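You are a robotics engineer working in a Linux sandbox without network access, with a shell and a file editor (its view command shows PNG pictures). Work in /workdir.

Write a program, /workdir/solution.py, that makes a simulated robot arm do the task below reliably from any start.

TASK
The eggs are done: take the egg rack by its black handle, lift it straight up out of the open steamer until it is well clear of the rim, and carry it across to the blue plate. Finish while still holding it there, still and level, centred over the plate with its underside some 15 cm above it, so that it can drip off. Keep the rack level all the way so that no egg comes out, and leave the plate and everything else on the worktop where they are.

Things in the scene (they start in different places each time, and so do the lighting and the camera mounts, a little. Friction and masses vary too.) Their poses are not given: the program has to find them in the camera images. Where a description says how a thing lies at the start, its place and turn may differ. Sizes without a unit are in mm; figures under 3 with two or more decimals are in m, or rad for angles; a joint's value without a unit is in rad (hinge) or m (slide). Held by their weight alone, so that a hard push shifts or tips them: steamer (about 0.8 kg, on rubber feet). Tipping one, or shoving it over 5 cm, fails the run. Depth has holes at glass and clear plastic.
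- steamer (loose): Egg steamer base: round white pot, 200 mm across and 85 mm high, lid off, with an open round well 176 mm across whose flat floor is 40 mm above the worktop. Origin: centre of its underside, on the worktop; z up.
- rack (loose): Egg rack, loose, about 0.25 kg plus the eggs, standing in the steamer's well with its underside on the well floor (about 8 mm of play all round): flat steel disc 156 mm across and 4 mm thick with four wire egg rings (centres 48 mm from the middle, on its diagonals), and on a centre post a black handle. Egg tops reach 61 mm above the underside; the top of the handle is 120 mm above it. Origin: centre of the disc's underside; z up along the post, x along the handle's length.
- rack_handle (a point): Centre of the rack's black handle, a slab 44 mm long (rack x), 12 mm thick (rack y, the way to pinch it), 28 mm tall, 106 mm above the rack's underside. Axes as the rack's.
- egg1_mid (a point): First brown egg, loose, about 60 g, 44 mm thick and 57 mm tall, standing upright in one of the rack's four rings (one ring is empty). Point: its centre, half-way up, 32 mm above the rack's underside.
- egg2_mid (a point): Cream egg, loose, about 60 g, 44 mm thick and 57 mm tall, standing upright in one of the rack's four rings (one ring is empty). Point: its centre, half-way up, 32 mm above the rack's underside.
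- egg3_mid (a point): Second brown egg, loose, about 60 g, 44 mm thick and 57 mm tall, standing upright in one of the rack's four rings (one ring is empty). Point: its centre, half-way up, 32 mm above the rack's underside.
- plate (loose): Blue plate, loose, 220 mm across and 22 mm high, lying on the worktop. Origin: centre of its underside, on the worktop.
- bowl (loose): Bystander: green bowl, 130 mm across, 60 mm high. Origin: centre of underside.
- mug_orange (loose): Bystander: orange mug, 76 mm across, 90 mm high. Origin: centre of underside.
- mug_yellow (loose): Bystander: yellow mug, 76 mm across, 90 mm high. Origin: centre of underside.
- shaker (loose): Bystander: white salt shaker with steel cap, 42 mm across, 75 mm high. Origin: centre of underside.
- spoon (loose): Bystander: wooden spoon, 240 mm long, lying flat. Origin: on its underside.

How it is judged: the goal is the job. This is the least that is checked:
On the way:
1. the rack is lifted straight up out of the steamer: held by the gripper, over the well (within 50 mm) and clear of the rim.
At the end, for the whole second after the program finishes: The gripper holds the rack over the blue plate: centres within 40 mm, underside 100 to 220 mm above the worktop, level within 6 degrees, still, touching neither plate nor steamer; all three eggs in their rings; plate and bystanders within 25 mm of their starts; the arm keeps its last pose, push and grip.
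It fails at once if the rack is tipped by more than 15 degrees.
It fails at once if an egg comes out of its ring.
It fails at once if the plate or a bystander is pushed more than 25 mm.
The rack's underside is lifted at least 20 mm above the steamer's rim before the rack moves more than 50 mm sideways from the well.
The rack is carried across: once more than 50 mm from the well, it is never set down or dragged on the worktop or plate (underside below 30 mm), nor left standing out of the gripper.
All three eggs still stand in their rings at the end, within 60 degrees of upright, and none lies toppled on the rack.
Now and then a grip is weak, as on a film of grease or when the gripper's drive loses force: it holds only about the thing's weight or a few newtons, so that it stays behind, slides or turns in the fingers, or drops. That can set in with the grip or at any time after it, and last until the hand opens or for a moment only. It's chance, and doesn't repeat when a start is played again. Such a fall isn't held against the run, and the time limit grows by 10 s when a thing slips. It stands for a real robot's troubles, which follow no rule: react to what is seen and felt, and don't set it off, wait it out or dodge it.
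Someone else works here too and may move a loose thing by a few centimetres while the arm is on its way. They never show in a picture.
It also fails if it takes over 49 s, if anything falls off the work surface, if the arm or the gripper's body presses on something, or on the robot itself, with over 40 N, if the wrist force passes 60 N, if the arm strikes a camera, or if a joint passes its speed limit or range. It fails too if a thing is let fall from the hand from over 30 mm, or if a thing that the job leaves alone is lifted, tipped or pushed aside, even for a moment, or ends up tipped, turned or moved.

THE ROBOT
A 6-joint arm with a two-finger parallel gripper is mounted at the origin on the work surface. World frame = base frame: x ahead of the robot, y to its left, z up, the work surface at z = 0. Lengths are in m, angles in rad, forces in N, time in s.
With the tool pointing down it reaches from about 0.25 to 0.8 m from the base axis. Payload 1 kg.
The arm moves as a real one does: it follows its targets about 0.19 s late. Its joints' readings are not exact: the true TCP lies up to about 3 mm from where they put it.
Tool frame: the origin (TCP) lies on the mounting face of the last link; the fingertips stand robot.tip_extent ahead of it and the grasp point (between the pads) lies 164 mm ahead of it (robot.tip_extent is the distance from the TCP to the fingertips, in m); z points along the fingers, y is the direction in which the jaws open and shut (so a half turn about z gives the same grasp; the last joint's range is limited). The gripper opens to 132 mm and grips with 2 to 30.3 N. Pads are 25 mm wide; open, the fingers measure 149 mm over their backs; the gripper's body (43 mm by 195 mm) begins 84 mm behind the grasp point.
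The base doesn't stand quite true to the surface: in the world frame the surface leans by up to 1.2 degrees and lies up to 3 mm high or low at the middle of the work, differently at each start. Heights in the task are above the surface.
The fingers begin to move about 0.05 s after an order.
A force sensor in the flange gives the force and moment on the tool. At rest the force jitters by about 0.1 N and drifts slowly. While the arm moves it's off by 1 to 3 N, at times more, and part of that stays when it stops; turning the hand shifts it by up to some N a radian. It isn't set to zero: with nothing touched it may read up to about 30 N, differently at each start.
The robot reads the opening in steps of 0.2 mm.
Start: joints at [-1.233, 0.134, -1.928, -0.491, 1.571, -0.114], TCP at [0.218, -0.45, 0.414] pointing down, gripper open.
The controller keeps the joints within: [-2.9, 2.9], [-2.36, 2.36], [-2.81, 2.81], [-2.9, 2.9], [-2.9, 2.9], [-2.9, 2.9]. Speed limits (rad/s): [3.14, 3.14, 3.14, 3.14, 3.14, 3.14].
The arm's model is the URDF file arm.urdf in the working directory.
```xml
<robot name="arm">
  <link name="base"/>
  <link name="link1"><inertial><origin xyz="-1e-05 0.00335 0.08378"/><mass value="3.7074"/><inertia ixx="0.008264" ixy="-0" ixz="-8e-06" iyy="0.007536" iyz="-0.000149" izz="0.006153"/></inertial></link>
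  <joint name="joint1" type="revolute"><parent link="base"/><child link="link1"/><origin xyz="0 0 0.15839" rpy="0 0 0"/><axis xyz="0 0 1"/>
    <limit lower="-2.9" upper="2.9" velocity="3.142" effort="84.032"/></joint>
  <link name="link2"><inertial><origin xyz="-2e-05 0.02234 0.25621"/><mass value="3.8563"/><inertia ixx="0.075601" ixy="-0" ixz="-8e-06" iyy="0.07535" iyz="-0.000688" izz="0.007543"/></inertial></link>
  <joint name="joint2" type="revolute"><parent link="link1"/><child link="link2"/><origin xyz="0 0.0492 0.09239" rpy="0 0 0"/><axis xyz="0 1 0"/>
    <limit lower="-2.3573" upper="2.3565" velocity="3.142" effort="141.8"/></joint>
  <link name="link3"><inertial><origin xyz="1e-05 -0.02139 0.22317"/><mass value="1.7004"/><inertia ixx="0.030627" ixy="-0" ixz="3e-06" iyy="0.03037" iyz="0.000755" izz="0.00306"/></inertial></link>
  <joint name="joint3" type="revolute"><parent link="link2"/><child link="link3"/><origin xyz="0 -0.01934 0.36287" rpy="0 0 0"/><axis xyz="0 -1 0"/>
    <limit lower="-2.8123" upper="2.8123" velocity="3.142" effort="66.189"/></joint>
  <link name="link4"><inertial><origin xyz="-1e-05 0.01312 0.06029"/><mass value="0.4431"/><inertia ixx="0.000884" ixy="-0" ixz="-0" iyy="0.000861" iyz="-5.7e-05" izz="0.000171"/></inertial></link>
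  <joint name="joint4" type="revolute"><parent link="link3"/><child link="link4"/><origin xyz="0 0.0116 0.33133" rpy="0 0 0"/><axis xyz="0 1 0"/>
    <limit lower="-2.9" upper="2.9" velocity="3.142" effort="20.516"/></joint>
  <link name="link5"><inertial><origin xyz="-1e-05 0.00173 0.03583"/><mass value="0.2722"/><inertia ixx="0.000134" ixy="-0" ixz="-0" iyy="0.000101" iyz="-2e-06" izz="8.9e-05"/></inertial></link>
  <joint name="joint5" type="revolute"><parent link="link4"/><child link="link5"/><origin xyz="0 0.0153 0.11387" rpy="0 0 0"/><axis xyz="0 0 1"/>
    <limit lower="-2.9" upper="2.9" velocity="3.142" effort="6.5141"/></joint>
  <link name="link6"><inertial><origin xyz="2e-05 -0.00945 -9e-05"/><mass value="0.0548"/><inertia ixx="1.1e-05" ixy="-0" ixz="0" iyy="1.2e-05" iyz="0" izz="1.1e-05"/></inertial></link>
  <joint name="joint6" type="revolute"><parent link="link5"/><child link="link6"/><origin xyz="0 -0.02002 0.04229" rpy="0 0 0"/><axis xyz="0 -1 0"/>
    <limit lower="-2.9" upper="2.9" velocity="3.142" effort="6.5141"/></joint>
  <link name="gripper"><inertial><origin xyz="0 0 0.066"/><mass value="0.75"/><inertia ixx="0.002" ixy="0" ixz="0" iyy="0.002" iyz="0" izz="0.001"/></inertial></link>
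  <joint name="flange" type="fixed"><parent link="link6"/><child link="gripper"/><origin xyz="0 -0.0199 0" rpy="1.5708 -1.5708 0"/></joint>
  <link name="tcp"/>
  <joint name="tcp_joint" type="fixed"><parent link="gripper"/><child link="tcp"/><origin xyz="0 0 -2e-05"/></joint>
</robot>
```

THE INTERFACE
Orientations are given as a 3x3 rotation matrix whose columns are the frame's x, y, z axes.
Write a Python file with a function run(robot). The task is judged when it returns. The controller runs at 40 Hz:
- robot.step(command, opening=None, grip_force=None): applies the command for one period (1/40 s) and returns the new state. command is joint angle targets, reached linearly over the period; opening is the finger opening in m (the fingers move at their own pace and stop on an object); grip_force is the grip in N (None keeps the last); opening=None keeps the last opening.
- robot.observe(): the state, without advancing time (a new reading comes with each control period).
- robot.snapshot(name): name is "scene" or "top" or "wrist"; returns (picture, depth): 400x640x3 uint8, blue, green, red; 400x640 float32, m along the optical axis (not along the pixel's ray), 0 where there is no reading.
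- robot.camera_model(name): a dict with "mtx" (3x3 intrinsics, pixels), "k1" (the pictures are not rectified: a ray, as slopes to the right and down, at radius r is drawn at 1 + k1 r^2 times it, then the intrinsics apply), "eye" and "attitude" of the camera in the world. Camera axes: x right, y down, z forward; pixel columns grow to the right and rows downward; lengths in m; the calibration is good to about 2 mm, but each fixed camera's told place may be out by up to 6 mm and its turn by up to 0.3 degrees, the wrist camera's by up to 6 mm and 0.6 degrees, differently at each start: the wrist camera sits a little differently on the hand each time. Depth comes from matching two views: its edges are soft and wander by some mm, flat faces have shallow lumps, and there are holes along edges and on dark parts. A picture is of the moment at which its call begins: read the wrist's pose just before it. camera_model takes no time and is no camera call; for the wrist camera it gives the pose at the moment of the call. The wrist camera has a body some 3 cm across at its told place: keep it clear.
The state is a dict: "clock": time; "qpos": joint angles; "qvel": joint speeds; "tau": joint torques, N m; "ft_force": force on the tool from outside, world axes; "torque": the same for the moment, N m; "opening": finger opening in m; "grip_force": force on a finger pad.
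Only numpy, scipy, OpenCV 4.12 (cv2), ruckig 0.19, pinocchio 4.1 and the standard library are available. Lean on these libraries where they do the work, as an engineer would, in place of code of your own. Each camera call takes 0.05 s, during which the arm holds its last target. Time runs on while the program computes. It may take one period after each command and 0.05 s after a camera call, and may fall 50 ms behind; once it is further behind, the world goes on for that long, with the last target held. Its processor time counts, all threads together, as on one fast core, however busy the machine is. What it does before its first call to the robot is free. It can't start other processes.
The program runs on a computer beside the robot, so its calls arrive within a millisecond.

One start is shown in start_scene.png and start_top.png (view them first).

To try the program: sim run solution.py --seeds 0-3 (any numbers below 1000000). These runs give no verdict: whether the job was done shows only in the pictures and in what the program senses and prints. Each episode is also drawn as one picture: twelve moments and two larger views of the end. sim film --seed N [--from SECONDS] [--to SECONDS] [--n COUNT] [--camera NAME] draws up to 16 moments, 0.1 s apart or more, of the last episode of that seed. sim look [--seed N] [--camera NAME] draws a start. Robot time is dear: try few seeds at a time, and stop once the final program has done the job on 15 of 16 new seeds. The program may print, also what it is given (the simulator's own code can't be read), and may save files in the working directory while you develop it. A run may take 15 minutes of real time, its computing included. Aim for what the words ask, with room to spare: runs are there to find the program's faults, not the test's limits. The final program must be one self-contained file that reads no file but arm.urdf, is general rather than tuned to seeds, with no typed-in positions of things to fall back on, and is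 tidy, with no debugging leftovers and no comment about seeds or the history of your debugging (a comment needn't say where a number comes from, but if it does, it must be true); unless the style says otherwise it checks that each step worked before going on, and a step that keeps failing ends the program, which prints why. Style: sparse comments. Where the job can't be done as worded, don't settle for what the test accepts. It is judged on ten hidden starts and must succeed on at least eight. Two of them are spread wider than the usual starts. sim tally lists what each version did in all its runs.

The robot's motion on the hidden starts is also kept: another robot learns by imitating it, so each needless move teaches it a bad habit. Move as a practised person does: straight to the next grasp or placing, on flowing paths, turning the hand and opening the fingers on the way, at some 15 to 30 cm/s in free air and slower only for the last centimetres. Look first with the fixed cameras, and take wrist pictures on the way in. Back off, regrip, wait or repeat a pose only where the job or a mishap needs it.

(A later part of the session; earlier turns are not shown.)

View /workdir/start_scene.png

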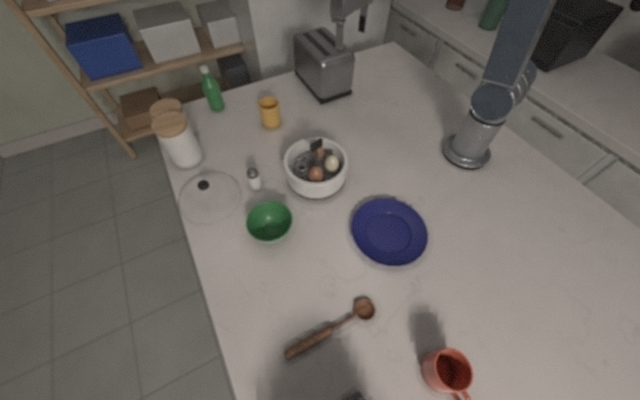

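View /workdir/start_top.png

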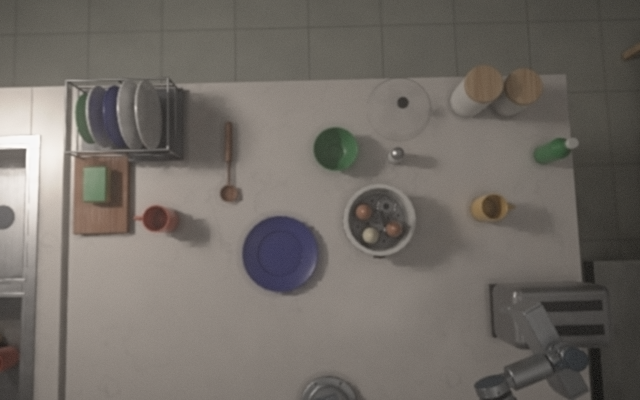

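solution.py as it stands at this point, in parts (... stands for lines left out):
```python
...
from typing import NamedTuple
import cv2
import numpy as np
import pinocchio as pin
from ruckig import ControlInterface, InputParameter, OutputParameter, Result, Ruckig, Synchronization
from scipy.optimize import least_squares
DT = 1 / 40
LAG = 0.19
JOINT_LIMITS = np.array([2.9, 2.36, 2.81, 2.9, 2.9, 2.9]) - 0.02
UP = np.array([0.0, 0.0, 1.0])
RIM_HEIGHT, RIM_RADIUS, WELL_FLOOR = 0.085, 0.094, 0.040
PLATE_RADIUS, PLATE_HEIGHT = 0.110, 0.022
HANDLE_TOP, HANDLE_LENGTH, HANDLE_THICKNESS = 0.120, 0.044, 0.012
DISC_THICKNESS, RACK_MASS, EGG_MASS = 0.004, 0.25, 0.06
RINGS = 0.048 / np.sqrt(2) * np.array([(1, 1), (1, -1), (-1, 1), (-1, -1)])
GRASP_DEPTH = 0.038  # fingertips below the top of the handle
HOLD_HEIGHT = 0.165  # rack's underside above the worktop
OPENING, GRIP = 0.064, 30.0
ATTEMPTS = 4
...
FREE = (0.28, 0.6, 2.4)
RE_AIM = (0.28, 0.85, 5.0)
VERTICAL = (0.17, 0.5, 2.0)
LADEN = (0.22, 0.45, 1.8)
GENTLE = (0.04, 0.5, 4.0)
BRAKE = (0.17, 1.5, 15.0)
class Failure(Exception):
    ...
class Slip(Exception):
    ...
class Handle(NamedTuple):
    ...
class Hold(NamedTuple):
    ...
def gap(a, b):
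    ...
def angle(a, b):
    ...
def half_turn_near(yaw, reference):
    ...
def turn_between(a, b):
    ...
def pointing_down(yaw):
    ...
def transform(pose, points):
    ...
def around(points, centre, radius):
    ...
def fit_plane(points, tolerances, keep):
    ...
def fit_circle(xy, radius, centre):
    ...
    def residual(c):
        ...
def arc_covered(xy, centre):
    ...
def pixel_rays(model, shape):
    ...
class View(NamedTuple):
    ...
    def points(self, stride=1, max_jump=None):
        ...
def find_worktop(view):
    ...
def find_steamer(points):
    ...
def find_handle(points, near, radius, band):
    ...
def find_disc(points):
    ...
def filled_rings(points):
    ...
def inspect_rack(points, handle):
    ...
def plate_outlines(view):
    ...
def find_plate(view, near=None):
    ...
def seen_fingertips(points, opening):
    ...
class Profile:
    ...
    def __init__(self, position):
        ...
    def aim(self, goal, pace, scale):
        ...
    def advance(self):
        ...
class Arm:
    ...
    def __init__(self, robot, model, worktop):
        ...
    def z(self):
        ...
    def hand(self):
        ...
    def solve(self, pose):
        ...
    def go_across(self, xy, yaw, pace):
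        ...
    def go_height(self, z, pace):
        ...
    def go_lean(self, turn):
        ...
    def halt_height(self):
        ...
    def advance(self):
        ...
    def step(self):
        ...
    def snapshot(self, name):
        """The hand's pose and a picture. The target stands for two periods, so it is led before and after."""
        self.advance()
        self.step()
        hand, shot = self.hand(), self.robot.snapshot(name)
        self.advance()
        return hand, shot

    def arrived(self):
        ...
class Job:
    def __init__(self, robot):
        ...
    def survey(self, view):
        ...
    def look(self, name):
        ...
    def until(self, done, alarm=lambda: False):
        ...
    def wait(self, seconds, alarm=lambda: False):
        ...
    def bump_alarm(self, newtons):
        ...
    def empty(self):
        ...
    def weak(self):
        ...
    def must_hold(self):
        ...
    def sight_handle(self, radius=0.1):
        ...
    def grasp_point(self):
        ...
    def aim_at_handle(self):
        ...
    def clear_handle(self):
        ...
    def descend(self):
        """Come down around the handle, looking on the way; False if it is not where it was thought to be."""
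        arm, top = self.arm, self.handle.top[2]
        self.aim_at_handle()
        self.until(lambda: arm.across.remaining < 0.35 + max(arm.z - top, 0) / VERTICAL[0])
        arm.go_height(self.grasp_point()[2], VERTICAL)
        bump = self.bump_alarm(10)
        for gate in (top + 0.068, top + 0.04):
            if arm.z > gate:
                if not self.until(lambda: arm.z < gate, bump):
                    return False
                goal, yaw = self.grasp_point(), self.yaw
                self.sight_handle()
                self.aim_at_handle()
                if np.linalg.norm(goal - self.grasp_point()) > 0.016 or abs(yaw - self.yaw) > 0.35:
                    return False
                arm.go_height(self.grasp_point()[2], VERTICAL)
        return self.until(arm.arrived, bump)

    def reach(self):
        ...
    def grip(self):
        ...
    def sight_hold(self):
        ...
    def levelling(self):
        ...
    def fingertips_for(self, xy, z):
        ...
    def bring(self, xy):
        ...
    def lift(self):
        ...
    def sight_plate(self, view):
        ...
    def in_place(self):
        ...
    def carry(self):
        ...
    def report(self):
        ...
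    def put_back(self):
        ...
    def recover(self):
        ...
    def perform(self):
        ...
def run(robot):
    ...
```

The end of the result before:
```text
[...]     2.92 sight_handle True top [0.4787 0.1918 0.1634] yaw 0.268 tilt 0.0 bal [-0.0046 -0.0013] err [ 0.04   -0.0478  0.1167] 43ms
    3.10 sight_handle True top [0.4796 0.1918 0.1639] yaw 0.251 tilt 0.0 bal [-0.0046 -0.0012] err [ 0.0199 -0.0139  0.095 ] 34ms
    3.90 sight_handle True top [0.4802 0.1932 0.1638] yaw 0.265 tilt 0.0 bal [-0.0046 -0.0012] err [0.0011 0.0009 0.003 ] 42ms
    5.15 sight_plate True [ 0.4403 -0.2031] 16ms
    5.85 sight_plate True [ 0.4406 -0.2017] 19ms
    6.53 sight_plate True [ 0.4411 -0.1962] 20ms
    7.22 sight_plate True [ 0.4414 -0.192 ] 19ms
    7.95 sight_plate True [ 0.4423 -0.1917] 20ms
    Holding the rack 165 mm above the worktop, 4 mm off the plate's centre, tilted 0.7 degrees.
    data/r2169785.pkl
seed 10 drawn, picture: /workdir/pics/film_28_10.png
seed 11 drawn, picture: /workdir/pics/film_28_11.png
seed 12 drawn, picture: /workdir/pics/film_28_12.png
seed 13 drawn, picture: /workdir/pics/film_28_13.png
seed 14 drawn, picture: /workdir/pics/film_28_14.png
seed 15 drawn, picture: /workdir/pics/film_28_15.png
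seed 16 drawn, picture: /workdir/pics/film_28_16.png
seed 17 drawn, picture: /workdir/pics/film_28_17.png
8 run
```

```bash
cd /workdir; cat > dev/t2.py <<'E'
import sys,pickle,glob;sys.path.insert(0,'.')
from solution import *
np.set_printoptions(precision=3,suppress=True,linewidth=200)
def V(p,w=None):
    n,m,st,i,z=p;return View(i,z,pixel_rays(m,z.shape),pin.SE3(m['attitude'],m['eye']))
for f in ['data/r2159553.pkl']+sorted(glob.glob('data/r2169*')):
    log,pics=pickle.load(open(f,'rb'));W=find_worktop(V(pics[0]))
    t=V(pics[0]);c=find_plate(t._replace(pose=W.actInv(t.pose)));out=[]
    for p in pics[-4:]:
        v=V(p);v=v._replace(pose=W.actInv(v.pose));r0=find_plate(v,c);r=[find_plate(v,c+.06*np.array([np.cos(a),np.sin(a)])) for a in np.arange(12)*np.pi/6]
        out.append((p[0],r0 is not None,sum(x is not None for x in r),round(max([gap(x,c) for x in r if x is not None],default=0),3)))
    print(out)
E
python3 dev/t2.py
python3 -c "
import cv2,numpy as np
cv2.imwrite('pics/m.png',np.vstack([np.hstack([cv2.resize(cv2.imread(f'pics/film_28_{i}.png')[675:],None,fx=.66,fy=.66) for i in (r,r+1)]) for r in (10,12,14,16)]))"
```

View /workdir/pics/m.png

```text
[('wrist', True, 12, 0.001), ('wrist', False, 0, 0), ('scene', True, 12, 0.001), ('top', True, 12, 0.008)]
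[('wrist', False, 0, 0), ('wrist', True, 12, 0.007), ('wrist', False, 0, 0), ('wrist', True, 12, 0.003)]
[('wrist', False, 0, 0), ('wrist', True, 12, 0.005), ('wrist', False, 0, 0), ('wrist', True, 12, 0.007)]
[('wrist', True, 12, 0.005), ('wrist', True, 12, 0.005), ('wrist', True, 12, 0.006), ('wrist', True, 12, 0.006)]
[('wrist', True, 12, 0.004), ('wrist', True, 12, 0.005), ('wrist', True, 12, 0.005), ('wrist', True, 12, 0.004)]
[('wrist', True, 12, 0.004), ('wrist', True, 12, 0.004), ('wrist', True, 12, 0.005), ('wrist', True, 12, 0.005)]
[('wrist', True, 12, 0.003), ('wrist', True, 12, 0.002), ('wrist', True, 12, 0.002), ('wrist', True, 12, 0.002)]
[('wrist', True, 12, 0.011), ('wrist', True, 12, 0.008), ('wrist', True, 12, 0.006), ('wrist', True, 12, 0.004)]
[('wrist', True, 12, 0.02), ('wrist', True, 12, 0.014), ('wrist', True, 12, 0.008), ('wrist', True, 12, 0.007)]
```

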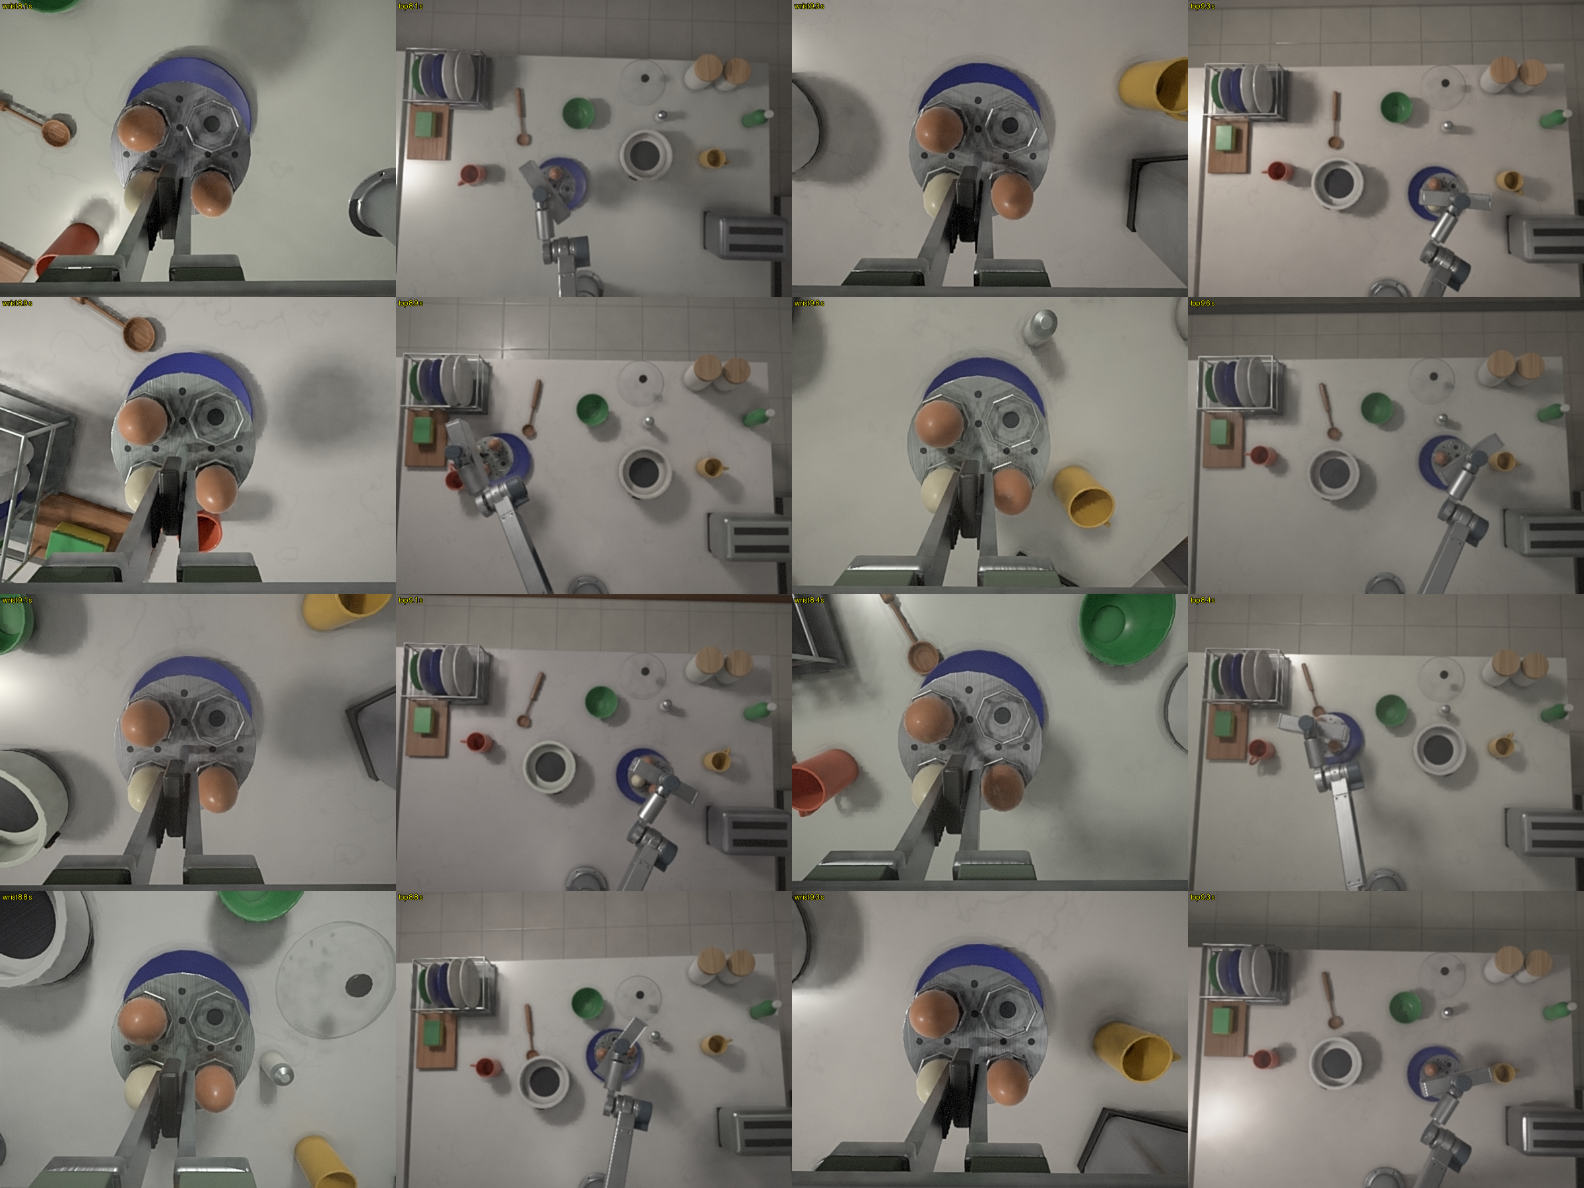

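```bash
cd /workdir; python3 - <<'E'
s=open('solution.py').read()
def rep(a,b):
    global s
    assert s.count(a)==1,a
    s=s.replace(a,b)
rep("goal, yaw = self.grasp_point(), self.yaw","expected, yaw = self.handle.top, self.yaw")
rep("np.linalg.norm(goal - self.grasp_point()) > 0.016 or abs(yaw - self.yaw) > 0.35","np.linalg.norm(expected - self.handle.top) > 0.02 or abs(yaw - self.yaw) > 0.45")
rep("The target stands for two periods, so it is led before and after.","The path runs on while the call holds the target, which keeps the pace.")
open('solution.py','w').write(s)
E
sed -n '/^class Profile/,$p' solution.py; sim run solution.py --seeds 100-107
```

```text
class Profile:
    """A jerk-limited motion whose goal may change on the way."""

    def __init__(self, position):
        n = len(position)
        self.generator, self.input, self.output = Ruckig(n, DT), InputParameter(n), OutputParameter(n)
        self.input.synchronization = Synchronization.Phase
        self.input.current_position = list(position)
        self.position = np.array(position, float)
        self.remaining = 0.0

    def aim(self, goal, pace, scale):
        """Head for the goal, or just stop if it is None."""
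        limits = np.outer(pace, scale)
        if self.remaining:  # softer limits in mid-motion would overshoot
            limits[1:] = np.maximum(limits[1:], [self.input.max_acceleration, self.input.max_jerk])
        self.input.max_velocity, self.input.max_acceleration, self.input.max_jerk = limits.tolist()
        self.input.control_interface = ControlInterface.Velocity if goal is None else ControlInterface.Position
        self.input.target_position = list(self.position if goal is None else goal)
        self.remaining = np.inf

    def advance(self):
        if self.remaining > 0:
            result = self.generator.update(self.input, self.output)
            self.output.pass_to_input(self.input)
            self.position = np.array(self.output.new_position)
            self.remaining = self.output.trajectory.duration - self.output.time if result == Result.Working else 0.0


class Arm:
    """Moves the hand by overlapping motions across, up and down, and of its lean from the vertical."""

    def __init__(self, robot, model, worktop):
        self.robot, self.model, self.data, self.worktop = robot, model, model.createData(), worktop
        self.tcp = model.getFrameId("tcp")
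        self.tip = pin.SE3(np.eye(3), robot.tip_extent * UP)
        self.state = robot.observe()
        self.q = np.array(self.state["qpos"])
        self.opening = OPENING
        start = self.hand()
        yaw = np.arctan2(start.rotation[1, 0], start.rotation[0, 0])
        self.across = Profile([*start.translation[:2], yaw])
        self.height = Profile([start.translation[2]])
        self.lean = Profile(pin.log3(start.rotation @ pointing_down(yaw).T)[:2])

    @property
    def z(self):
        return self.height.position[0]

    def hand(self):
        pin.framesForwardKinematics(self.model, self.data, np.array(self.state["qpos"]))
        return self.worktop.actInv(self.data.oMf[self.tcp] * self.tip)

    def solve(self, pose):
        target, q = self.worktop * pose * self.tip.inverse(), self.q.copy()
        for _ in range(20):
            pin.framesForwardKinematics(self.model, self.data, q)
            error = pin.log6(self.data.oMf[self.tcp].actInv(target)).vector
            if np.linalg.norm(error) < 1e-6:
                break
            jacobian = pin.computeFrameJacobian(self.model, self.data, q, self.tcp)
            q += jacobian.T @ np.linalg.solve(jacobian @ jacobian.T + 1e-6 * np.eye(6), error)
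        if np.linalg.norm(error) > 1e-3 or (np.abs(q) > JOINT_LIMITS).any() or np.abs(q - self.q).max() > 0.15:
            raise Failure("the path leaves the arm's reach")
        return q

    def go_across(self, xy, yaw, pace):
        way = np.abs(xy[:2] - self.across.position[:2]) + 1e-6
        self.across.aim([*xy[:2], yaw], pace, np.array([1, 1, 5]) * way.max() / np.linalg.norm(way))

    def go_height(self, z, pace):
        self.height.aim([z], pace, [1])

    def go_lean(self, turn):
        self.lean.aim(pin.log3(turn)[:2], LADEN, [2, 2])

    def halt_height(self):
        self.height.aim(None, BRAKE, [1])

    def advance(self):
        for profile in (self.across, self.height, self.lean):
            profile.advance()

    def step(self):
        self.advance()
        x, y, yaw = self.across.position
        turn = pin.exp3(np.r_[self.lean.position, 0]) @ pointing_down(yaw)
        self.q = self.solve(pin.SE3(turn, np.array([x, y, self.z])))
        self.state = self.robot.step(self.q, self.opening, GRIP)

    def snapshot(self, name):
        """The hand's pose and a picture. The path runs on while the call holds the target, which keeps the pace."""
        self.advance()
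        self.step()
        hand, shot = self.hand(), self.robot.snapshot(name)
        self.advance()
        return hand, shot

    def arrived(self):
        return self.across.remaining == self.height.remaining == self.lean.remaining == 0


class Job:
    def __init__(self, robot):
        model = pin.buildModelFromUrdf("arm.urdf")
        self.rays, views = {}, {}
        for name in ("top", "scene", "wrist"):
            camera = robot.camera_model(name)
            picture, depth = robot.snapshot(name)
            self.rays[name] = pixel_rays(camera, depth.shape)
            views[name] = View(picture, depth, self.rays[name], pin.SE3(camera["attitude"], camera["eye"]))
        wrist = views.pop("wrist")
        worktops = {name: find_worktop(view) for name, view in views.items()}
        self.mounts = {name: worktops[name].actInv(view.pose) for name, view in views.items()}
        self.arm = arm = Arm(robot, model, pin.SE3.Interpolate(worktops["top"], worktops["scene"], 0.3))

        mount = arm.hand().actInv(arm.worktop.actInv(wrist.pose))
        offset = seen_fingertips(wrist._replace(pose=mount).points(), arm.state["opening"])
        self.mounts["wrist"] = pin.SE3(mount.rotation, mount.translation - offset)

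        self.well = self.plate = self.handle = self.yaw = None
        self.stand = None  # where the rack's underside rested before the lift
        self.pivot = None  # centre of the pinch, in the hand's frame
        self.hold = self.first_hold = None
        self.eggs, self.departed = 0, False
        for name, view in views.items():
            self.survey(view._replace(pose=self.mounts[name]))
        if self.well is None or self.plate is None:
            raise Failure(f"the {'steamer' if self.well is None else 'blue plate'} is not in view")
        middle = self.well + self.plate
        self.bearing = np.arctan2(middle[1], middle[0])
        if self.handle is None:
            self.handle = Handle(np.r_[self.well, WELL_FLOOR + HANDLE_TOP], self.bearing)

    def survey(self, view):
        """Fill in what is not yet found."""
        if self.plate is None:
            self.plate = find_plate(view)
        if self.handle is None:
            points = view.points()
            well = find_steamer(points)
            if well is not None:
                self.well, self.handle = well, find_handle(points, well, 0.05, 0.012)

    def look(self, name):
        hand, shot = self.arm.snapshot(name)
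        pose = hand * self.mounts[name] if name == "wrist" else self.mounts[name]
        return hand, View(*shot, self.rays[name], pose)

    def until(self, done, alarm=lambda: False):
        """Move on until done; False if the alarm comes first."""
        while not done():
            self.arm.step()
            if alarm():
                return False
        return True

    def wait(self, seconds, alarm=lambda: False):
        end = self.arm.state["clock"] + seconds
        return self.until(lambda: self.arm.state["clock"] >= end, alarm)

    def bump_alarm(self, newtons):
        rest = self.arm.state["ft_force"][2]
        return lambda: self.arm.state["ft_force"][2] - rest > newtons

    def empty(self):
        return self.arm.state["opening"] < HANDLE_THICKNESS / 2

    def weak(self):
        return self.arm.state["grip_force"] < GRIP / 3

    def must_hold(self):
        if self.empty():
            raise Slip("the rack has left the fingers")

    # Taking the handle

    def sight_handle(self, radius=0.1):
        """Update the handle from the wrist camera; False if it is not seen."""
        hand, view = self.look("wrist")
        p = view._replace(pose=self.mounts["wrist"]).points(2, 0.012)
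        fingers = (np.abs(p[:, 0]) < 0.02) & (np.abs(p[:, 1]) > self.arm.state["opening"] / 2 - 0.006)
        p = transform(hand, p[(p[:, 2] > -0.055) & ~(fingers & (p[:, 2] < 0.008))])
        handle = find_handle(p, self.handle.top, radius, 0.005)
        if handle is not None:
            self.handle = inspect_rack(p, handle)
            if angle(self.handle.axis, UP) > 25:
                raise Failure("the rack lies tipped over")
        return handle is not None

    def grasp_point(self):
        return self.handle.top + self.handle.balance - GRASP_DEPTH * self.handle.axis

    def aim_at_handle(self):
        self.yaw = half_turn_near(self.handle.yaw, self.bearing)
        if abs(self.yaw - self.bearing) > 1.3:
            self.yaw = half_turn_near(self.yaw, self.arm.across.position[2])
        self.arm.go_across(self.grasp_point(), self.yaw, RE_AIM if self.arm.across.remaining else FREE)
        self.arm.go_lean(turn_between(UP, self.handle.axis))

    def clear_handle(self):
        """Stop or rise so that the fingertips are above the handle."""
        arm, top = self.arm, self.handle.top[2]
        arm.halt_height()
        self.until(lambda: arm.height.remaining == 0)
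        if arm.z < top + 0.006:
            arm.go_height(top + 0.025, VERTICAL)
            self.until(lambda: arm.height.remaining == 0)

    def descend(self):
        """Come down around the handle, looking on the way; False if it is not where it was thought to be."""
        arm, top = self.arm, self.handle.top[2]
        self.aim_at_handle()
        self.until(lambda: arm.across.remaining < 0.35 + max(arm.z - top, 0) / VERTICAL[0])
        arm.go_height(self.grasp_point()[2], VERTICAL)
        bump = self.bump_alarm(10)
        for gate in (top + 0.068, top + 0.04):
            if arm.z > gate:
                if not self.until(lambda: arm.z < gate, bump):
                    return False
                expected, yaw = self.handle.top, self.yaw
                self.sight_handle()
                self.aim_at_handle()
                if np.linalg.norm(expected - self.handle.top) > 0.02 or abs(yaw - self.yaw) > 0.45:
                    return False
                arm.go_height(self.grasp_point()[2], VERTICAL)
        return self.until(arm.arrived, bump)

    def reach(self):
        for _ in range(5):
            if self.descend() and self.wait(2 * DT) and self.sight_handle():
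                error = self.arm.hand().actInv(self.grasp_point())
                twist = abs(half_turn_near(self.handle.yaw, self.yaw) - self.yaw)
                if (np.abs(error) < (0.005, 0.003, 0.007)).all() and twist < 0.08:
                    return
                if (np.abs(error) < (0.015, 0.015, 0.05)).all() and twist < 0.4:
                    continue
            self.clear_handle()
            self.sight_handle()
        raise Failure("the fingers could not be brought around the handle")

    def grip(self):
        arm = self.arm
        hand = arm.hand()
        self.stand = self.handle.top - HANDLE_TOP * self.handle.axis
        self.hold = Hold(hand.actInv(self.stand), hand.rotation.T @ self.handle.axis)
        self.pivot = hand.actInv(self.handle.top - 0.014 * self.handle.axis)
        self.first_hold, self.departed = None, False
        if abs(self.stand[2] - WELL_FLOOR) < 0.012:
            self.well = self.stand[:2]
        arm.opening = 0.0
        self.wait(0.9, lambda: arm.state["grip_force"] > 0.7 * GRIP and arm.state["opening"] < 0.016)
        self.wait(2 * DT)
        if abs(arm.state["opening"] - HANDLE_THICKNESS) > 0.004:
            raise Slip("the fingers have not closed on the handle")
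        if self.weak():
            raise Slip("the grip is weak")

    # Holding the rack

    def sight_hold(self):
        """Update the hold from the wrist camera. Returns the view, and whether the grip is giving way."""
        _, view = self.look("wrist")
        before = self.hold
        frame = pin.SE3(turn_between(-UP, before.axis) @ pointing_down(0), before.base)
        points = view._replace(pose=frame.actInv(self.mounts["wrist"])).points(2, 0.012)
        disc = find_disc(points)
        if disc is None:
            self.must_hold()
            raise Slip("the rack is not seen under the hand")
        self.eggs = filled_rings(points).sum()
        disc = frame * disc
        axis = disc.rotation[:, 2]
        self.hold = Hold(self.pivot + axis * ((disc.translation - self.pivot) @ axis - DISC_THICKNESS), axis)
        slack = 1 if self.first_hold else 2.5
        self.first_hold = self.first_hold or self.hold
        moved = self.hold.base[2] - before.base[2] > 0.0015 * slack or angle(axis, before.axis) > 1.5 * slack
        return view, moved or self.weak()

    def levelling(self):
        """The lean of the hand that makes the rack level."""
        axis = pointing_down(self.yaw) @ self.hold.axis
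        return turn_between(axis, UP) if angle(axis, UP) > 2 else np.eye(3)

    def fingertips_for(self, xy, z):
        """Where the fingertips are when the rack is level with its underside at this place."""
        return np.r_[xy[:2], z] - self.levelling() @ pointing_down(self.yaw) @ self.hold.base

    def bring(self, xy):
        goal = self.fingertips_for(xy, HOLD_HEIGHT)
        self.arm.go_lean(self.levelling())
        self.arm.go_across(goal, self.yaw, LADEN)
        self.arm.go_height(goal[2], VERTICAL)
        return goal

    def lift(self):
        arm, start = self.arm, self.arm.z
        arm.go_height(HOLD_HEIGHT + self.hold.base[2], VERTICAL)
        for gate in (start + 0.04, RIM_HEIGHT + 0.04 + self.hold.base[2]):
            self.until(lambda: arm.z > gate, self.must_hold)
            view, slipped = self.sight_hold()
            if slipped:
                raise Slip("the rack slides in the fingers as it is lifted")
        self.sight_plate(view)

    def sight_plate(self, view):
        plate = find_plate(view, self.plate)
        if plate is not None:
            self.plate = plate
        return plate is not None

    def in_place(self):
        hand = self.arm.hand()
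        base = hand.act(self.hold.base)
        return (gap(base, self.plate) < 0.015 and abs(base[2] - HOLD_HEIGHT) < 0.015
                and angle(hand.rotation @ self.hold.axis, UP) < 3.5)

    def carry(self):
        """Take the rack over the plate, watching both on the way."""
        arm, sliding = self.arm, False
        self.departed = True
        aim = self.bring(self.plate)
        deadline = arm.state["clock"] + 10
        while arm.state["clock"] < deadline:
            self.wait(0.2 if sliding else 0.65, lambda: self.must_hold() or (arm.arrived() and not sliding))
            there, was_sliding = arm.arrived(), sliding
            if there:
                self.wait(LAG, self.must_hold)
            view, sliding = self.sight_hold()
            if (sliding and was_sliding) or self.hold.base[2] - self.first_hold.base[2] > 0.02:
                raise Slip("the grip gives way during the carry")
            if not self.sight_plate(view) and there and not self.sight_plate(self.look("top")[1]):
                self.sight_plate(self.look("scene")[1])
            self.must_hold()
            if there and not sliding and self.in_place():
                return
            tolerance = 0.002 if arm.across.remaining > 0.8 else 0.01
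            if there or sliding or gap(aim, self.fingertips_for(self.plate, HOLD_HEIGHT)) > tolerance:
                aim = self.bring(self.plate)
        raise Failure("the rack does not come to rest level over the plate")

    def report(self):
        if self.eggs < 3:
            raise Failure(f"the rack is over the plate, but only {self.eggs} eggs are seen in its rings")
        hand = self.arm.hand()
        base = hand.act(self.hold.base)
        print(f"Holding the rack {1000 * base[2]:.0f} mm above the worktop, {1000 * gap(base, self.plate):.0f} mm "
              f"off the plate's centre, tilted {angle(hand.rotation @ self.hold.axis, UP):.1f} degrees.")

    # After a slip

    def put_back(self):
        """Stand the rack where it was lifted from or, once it has been carried off, in the steamer."""
        arm = self.arm
        if self.departed:
            self.stand = np.r_[self.well, WELL_FLOOR]
            self.bring(self.stand)
            self.until(lambda: arm.across.remaining < 0.8, self.must_hold)
            well = find_steamer(self.sight_hold()[0].points(2, 0.012))
            if well is not None:
                self.stand[:2] = well
            self.bring(self.stand)
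            self.until(lambda: arm.across.remaining < 0.1, self.must_hold)
        else:
            self.until(lambda: arm.height.remaining == 0, self.must_hold)
            self.wait(LAG, self.must_hold)
        for clearance, pace in ((0.015, VERTICAL), (0.0, GENTLE)):
            self.sight_hold()
            goal = self.stand[2] + self.hold.base[2] + clearance
            if arm.z > goal + 0.004:
                arm.go_height(goal, pace)
                bump = self.bump_alarm(12)
                if not self.until(lambda: arm.height.remaining == 0, lambda: self.must_hold() or bump()):
                    arm.go_height(arm.hand().translation[2], BRAKE)
                    break
        self.wait(LAG)

    def recover(self):
        """Put the rack down if it is still held, let go, and find its handle again."""
        arm = self.arm
        arm.halt_height()
        try:
            self.must_hold()
            self.put_back()
        except Slip:
            if not self.empty():
                raise Failure("the rack is out of sight and cannot be put down safely")
            arm.halt_height()
        below = arm.hand().translation
        if arm.across.remaining:
            arm.go_across(below, self.yaw, RE_AIM)
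        arm.opening = OPENING
        self.wait(1.0, lambda: arm.state["opening"] > OPENING - 0.004 and arm.height.remaining == 0)
        self.handle = Handle(below, self.yaw)
        if self.sight_handle(0.15):
            return
        arm.go_height(HOLD_HEIGHT + HANDLE_TOP, VERTICAL)
        self.until(arm.arrived)
        if not self.sight_handle(0.25):
            raise Failure("the rack is not found standing after the slip")

    def perform(self):
        for attempt in range(1, ATTEMPTS + 1):
            self.reach()
            try:
                self.grip()
                self.lift()
                self.carry()
                return self.report()
            except Slip as slip:
                print(f"Attempt {attempt}: {slip}.")
                self.recover()
        raise Failure(f"the grip did not hold in {ATTEMPTS} attempts")


def run(robot):
    cv2.setNumThreads(1)
    try:
        Job(robot).perform()
    except Failure as failure:
        print(f"Stopped: {failure}.")
seed 100: ran (9.12 s)
  peaks (forces smoothed over 0.04 s; joint_speed as a share of its limit): {'wrist_N': 4.98, 'joint_speed': 0.23}
  printed:
    Holding the rack 165 mm above the worktop, 1 mm off the plate's centre, tilted 0.6 degrees.
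seed 101: ran (9.3 s)
  peaks (forces smoothed over 0.04 s; joint_speed as a share of its limit): {'wrist_N': 5.11, 'joint_speed': 0.24}
  printed:
    Holding the rack 165 mm above the worktop, 2 mm off the plate's centre, tilted 0.9 degrees.
seed 102: ran (10.47 s)
  peaks (forces smoothed over 0.04 s; joint_speed as a share of its limit): {'wrist_N': 5.55, 'joint_speed': 0.27}
  printed:
    Holding the rack 165 mm above the worktop, 3 mm off the plate's centre, tilted 0.8 degrees.
seed 103: ran (7.9 s)
  peaks (forces smoothed over 0.04 s; joint_speed as a share of its limit): {'wrist_N': 5.16, 'joint_speed': 0.18}
  printed:
    Holding the rack 165 mm above the worktop, 4 mm off the plate's centre, tilted 0.9 degrees.
seed 104: ran (8.8 s)
  peaks (forces smoothed over 0.04 s; joint_speed as a share of its limit): {'wrist_N': 4.82, 'joint_speed': 0.22}
  printed:
    Holding the rack 165 mm above the worktop, 4 mm off the plate's centre, tilted 0.6 degrees.
seed 105: ran (10.17 s)
  peaks (forces smoothed over 0.04 s; joint_speed as a share of its limit): {'wrist_N': 6.34, 'joint_speed': 0.24}
  printed:
    Holding the rack 165 mm above the worktop, 4 mm off the plate's centre, tilted 0.3 degrees.
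seed 106: ran (8.7 s)
  peaks (forces smoothed over 0.04 s; joint_speed as a share of its limit): {'wrist_N': 5.03, 'joint_speed': 0.25}
  printed:
    Holding the rack 165 mm above the worktop, 2 mm off the plate's centre, tilted 0.5 degrees.
seed 107: ran (8.35 s)
  peaks (forces smoothed over 0.04 s; joint_speed as a share of its limit): {'wrist_N': 4.76, 'joint_speed': 0.19}
  printed:
    Holding the rack 165 mm above the worktop, 4 mm off the plate's centre, tilted 0.4 degrees.
seed 100 drawn, picture: /workdir/pics/film_36_100.png
seed 101 drawn, picture: /workdir/pics/film_36_101.png
seed 102 drawn, picture: /workdir/pics/film_36_102.png
seed 103 drawn, picture: /workdir/pics/film_36_103.png
seed 104 drawn, picture: /workdir/pics/film_36_104.png
seed 105 drawn, picture: /workdir/pics/film_36_105.png
seed 106 drawn, picture: /workdir/pics/film_36_106.png
seed 107 drawn, picture: /workdir/pics/film_36_107.png
8 run
```

```bash
cd /workdir; sim run solution.py --seeds 108-115 | grep -v "printed\|drawn"; python3 -c "
import cv2,numpy as np,glob
f=lambda i:cv2.imread(sorted(glob.glob(f'pics/film_*_{i}.png'))[-1])
cv2.imwrite('pics/m.png',np.vstack([np.hstack([cv2.resize(f(i)[675:],None,fx=.55,fy=.55) for i in (r,r+1)]) for r in range(100,116,2)]))"; sim tally solution.py | tail -25
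```

View /workdir/pics/m.png

View /workdir/pics/film_36_102.png

```text
seed 108: ran (7.62 s)
  peaks (forces smoothed over 0.04 s; joint_speed as a share of its limit): {'wrist_N': 5.08, 'joint_speed': 0.19}
    Holding the rack 165 mm above the worktop, 2 mm off the plate's centre, tilted 0.3 degrees.
seed 109: ran (9.05 s)
  peaks (forces smoothed over 0.04 s; joint_speed as a share of its limit): {'wrist_N': 5.79, 'joint_speed': 0.22}
    Holding the rack 165 mm above the worktop, 1 mm off the plate's centre, tilted 0.6 degrees.
seed 110: ran (8.97 s)
  peaks (forces smoothed over 0.04 s; joint_speed as a share of its limit): {'wrist_N': 5.64, 'joint_speed': 0.32}
    Holding the rack 165 mm above the worktop, 2 mm off the plate's centre, tilted 0.6 degrees.
seed 111: ran (8.95 s)
  peaks (forces smoothed over 0.04 s; joint_speed as a share of its limit): {'wrist_N': 6.13, 'joint_speed': 0.24}
    Holding the rack 165 mm above the worktop, 2 mm off the plate's centre, tilted 0.2 degrees.
seed 112: ran (9.52 s)
  peaks (forces smoothed over 0.04 s; joint_speed as a share of its limit): {'wrist_N': 6.17, 'joint_speed': 0.27}
    Holding the rack 165 mm above the worktop, 4 mm off the plate's centre, tilted 0.6 degrees.
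seed 113: ran (9.02 s)
  peaks (forces smoothed over 0.04 s; joint_speed as a share of its limit): {'wrist_N': 5.03, 'joint_speed': 0.25}
    Holding the rack 165 mm above the worktop, 1 mm off the plate's centre, tilted 1.0 degrees.
seed 114: ran (7.8 s)
  peaks (forces smoothed over 0.04 s; joint_speed as a share of its limit): {'wrist_N': 5.42, 'joint_speed': 0.18}
    Holding the rack 165 mm above the worktop, 1 mm off the plate's centre, tilted 0.3 degrees.
seed 115: ran (8.12 s)
  peaks (forces smoothed over 0.04 s; joint_speed as a share of its limit): {'wrist_N': 5.22, 'joint_speed': 0.19}
    Holding the rack 165 mm above the worktop, 5 mm off the plate's centre, tilted 0.2 degrees.
8 run
version 1, dev/grab.py: 8 runs, on seeds 0-7; peak wrist force 0 N, highest fall 0 mm, largest shift of a thing to be left alone 0 mm
version 2, dev/rec.py: 2 runs, on seeds 0-1; peak wrist force 5 N, highest fall 0 mm, largest shift of a thing to be left alone 0 mm
version 3, dev/rec.py: 4 runs, on seeds 1-4; peak wrist force 6 N, highest fall 0 mm, largest shift of a thing to be left alone 0 mm
version 4, dev/i_a.py: 1 runs, on seeds 3; peak wrist force 6 N, highest fall 2 mm, largest shift of a thing to be left alone 0 mm
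version 5, dev/i_b.py: 1 runs, on seeds 4; peak wrist force 14 N, highest fall 38 mm, largest shift of a thing to be left alone 0 mm
version 6, dev/i_c.py: 1 runs, on seeds 1; peak wrist force 5 N, highest fall 80 mm, largest shift of a thing to be left alone 1 mm
version 7, dev/i_a.py: 1 runs, on seeds 3; peak wrist force 6 N, highest fall 0 mm, largest shift of a thing to be left alone 0 mm
version 8, dev/i_b.py: 1 runs, on seeds 4; peak wrist force 5 N, highest fall 1 mm, largest shift of a thing to be left alone 0 mm
version 9, dev/i_c.py: 1 runs, on seeds 1; peak wrist force 5 N, highest fall 1 mm, largest shift of a thing to be left alone 0 mm
version 10, dev/rec.py: 8 runs, on seeds 10-17; peak wrist force 6 N, highest fall 0 mm, largest shift of a thing to be left alone 0 mm
version 11, solution.py as it stands: 16 runs, on seeds 100-115; peak wrist force 6 N, highest fall 0 mm, largest shift of a thing to be left alone 0 mm
```

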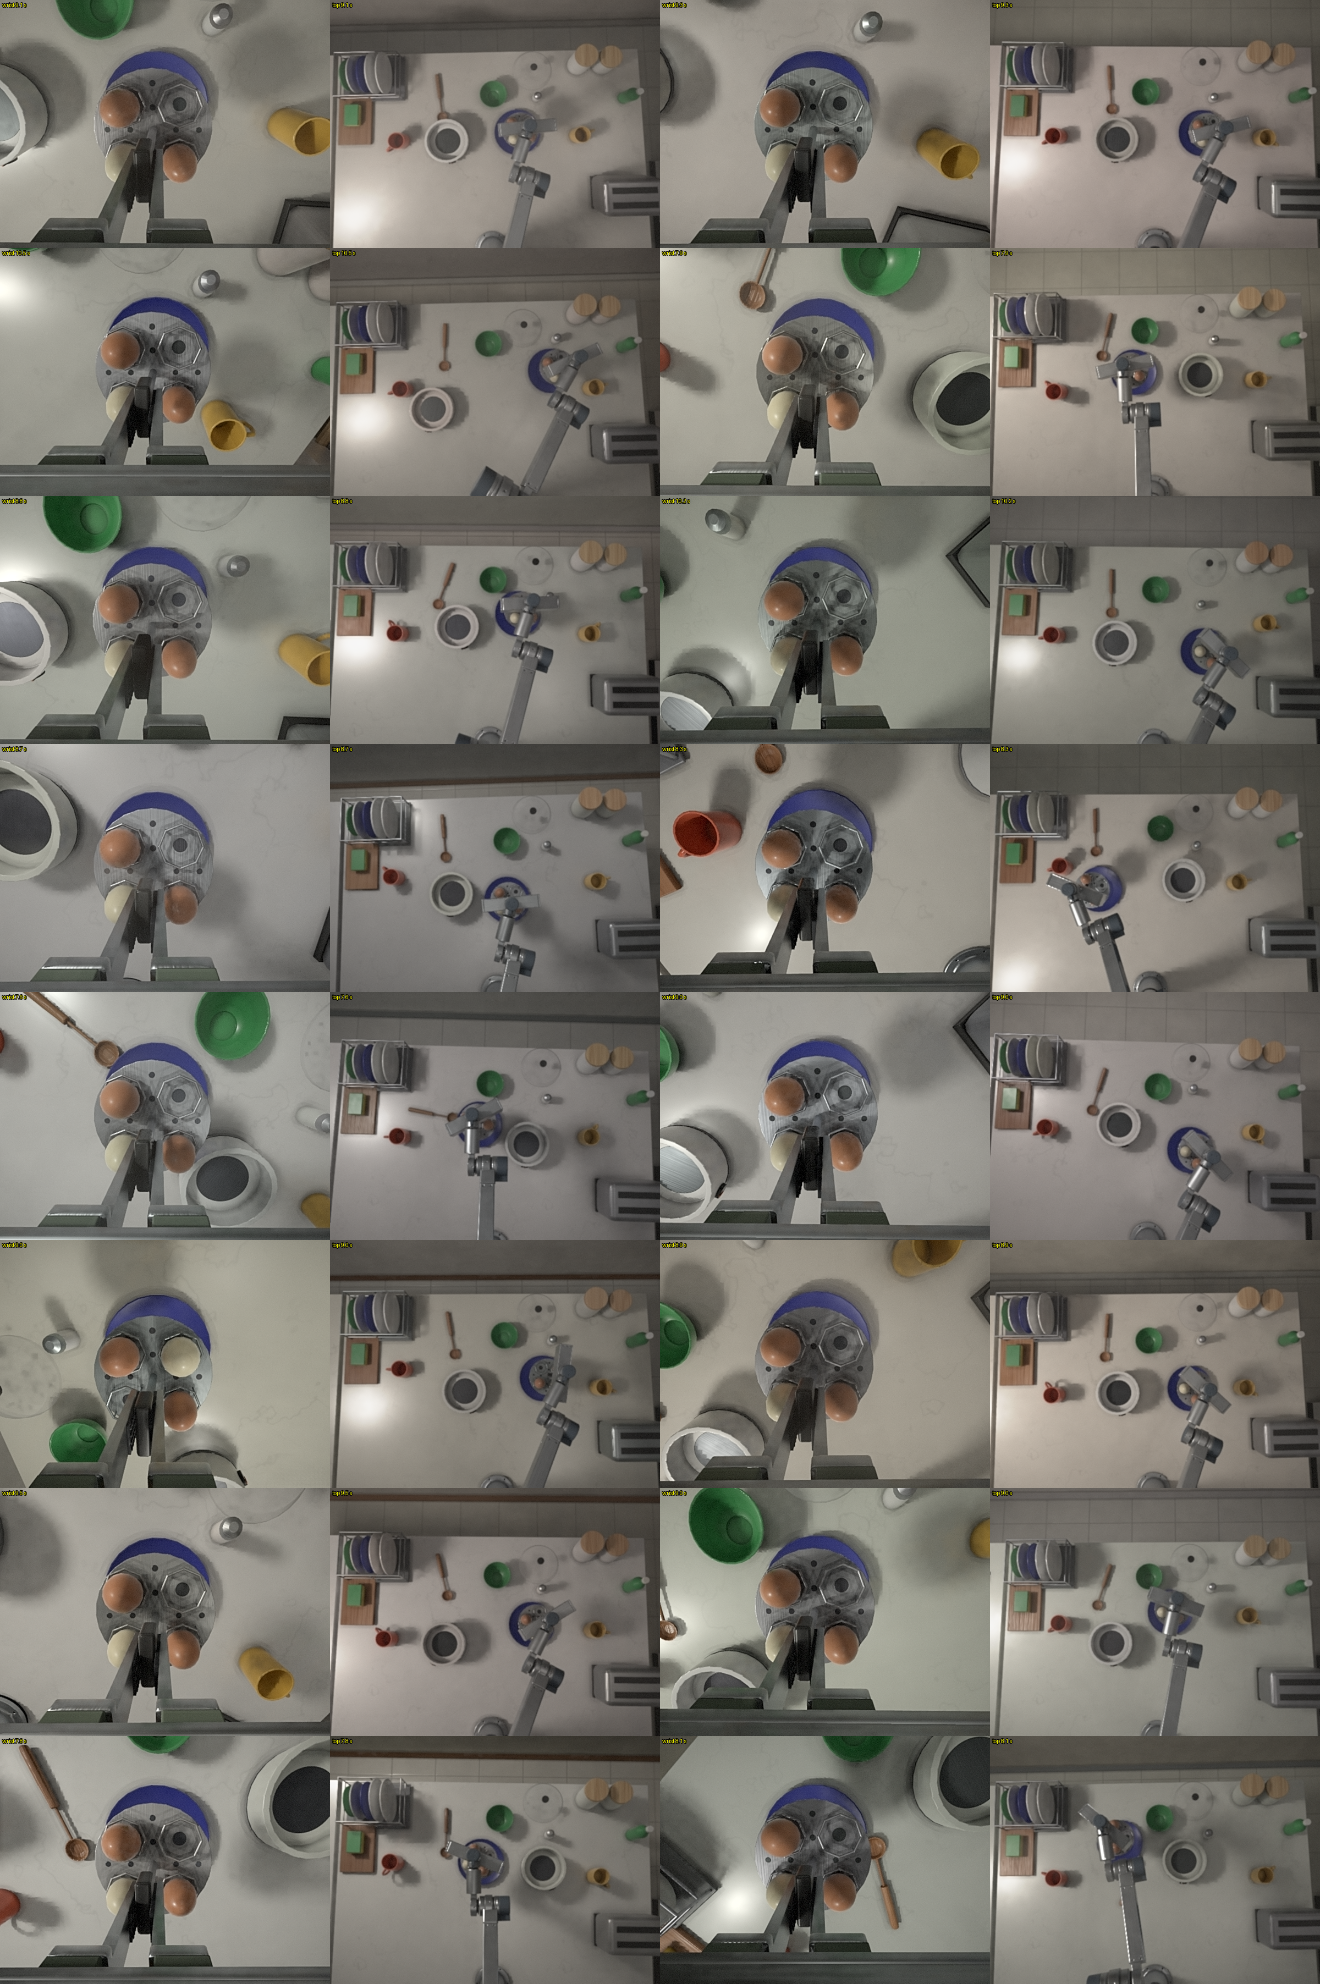

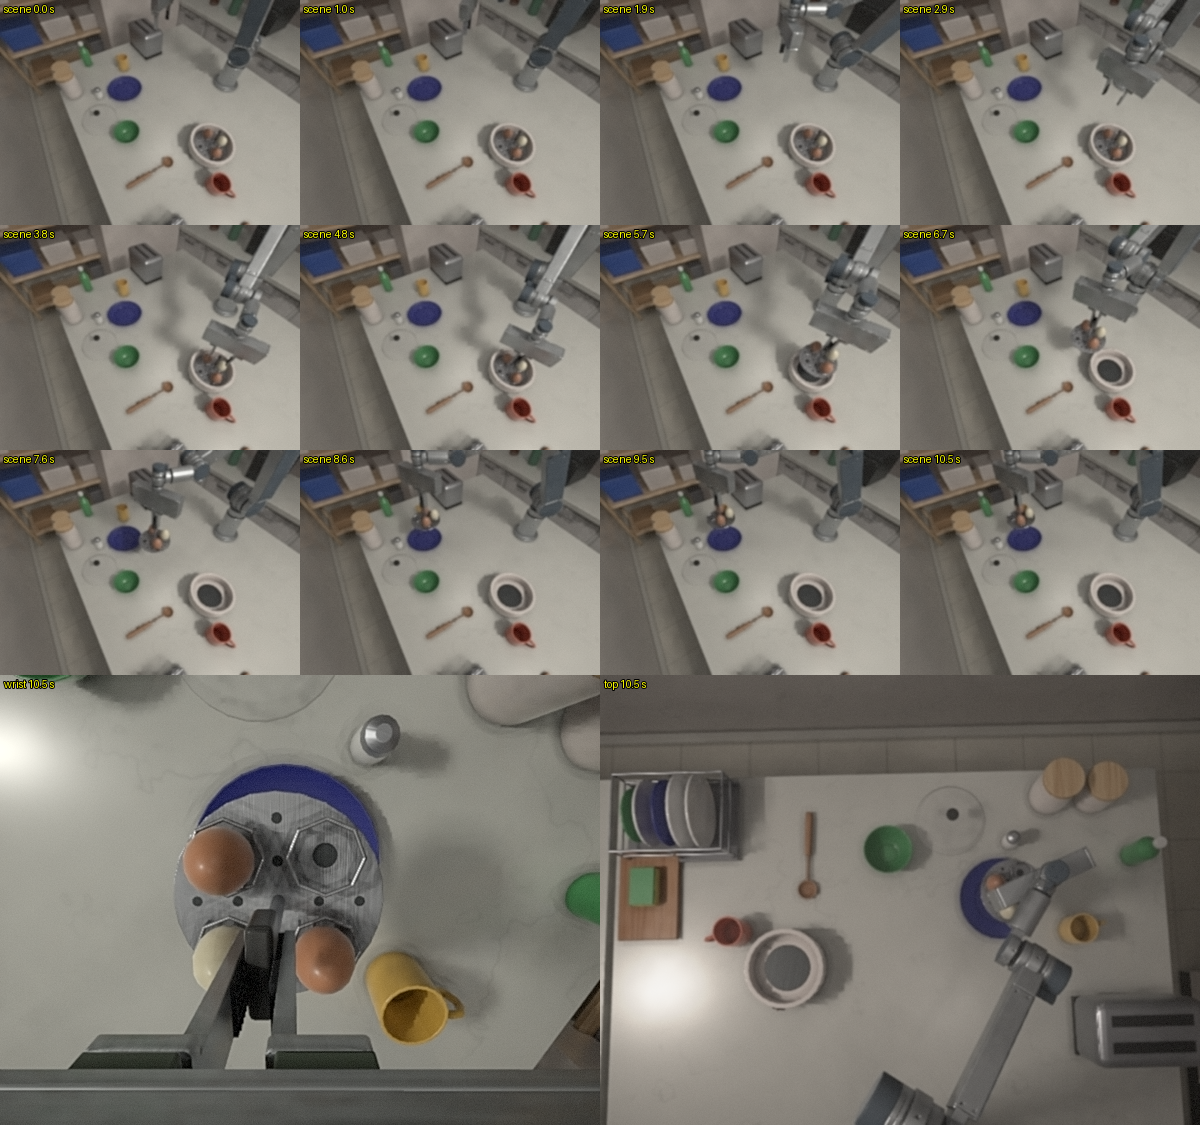

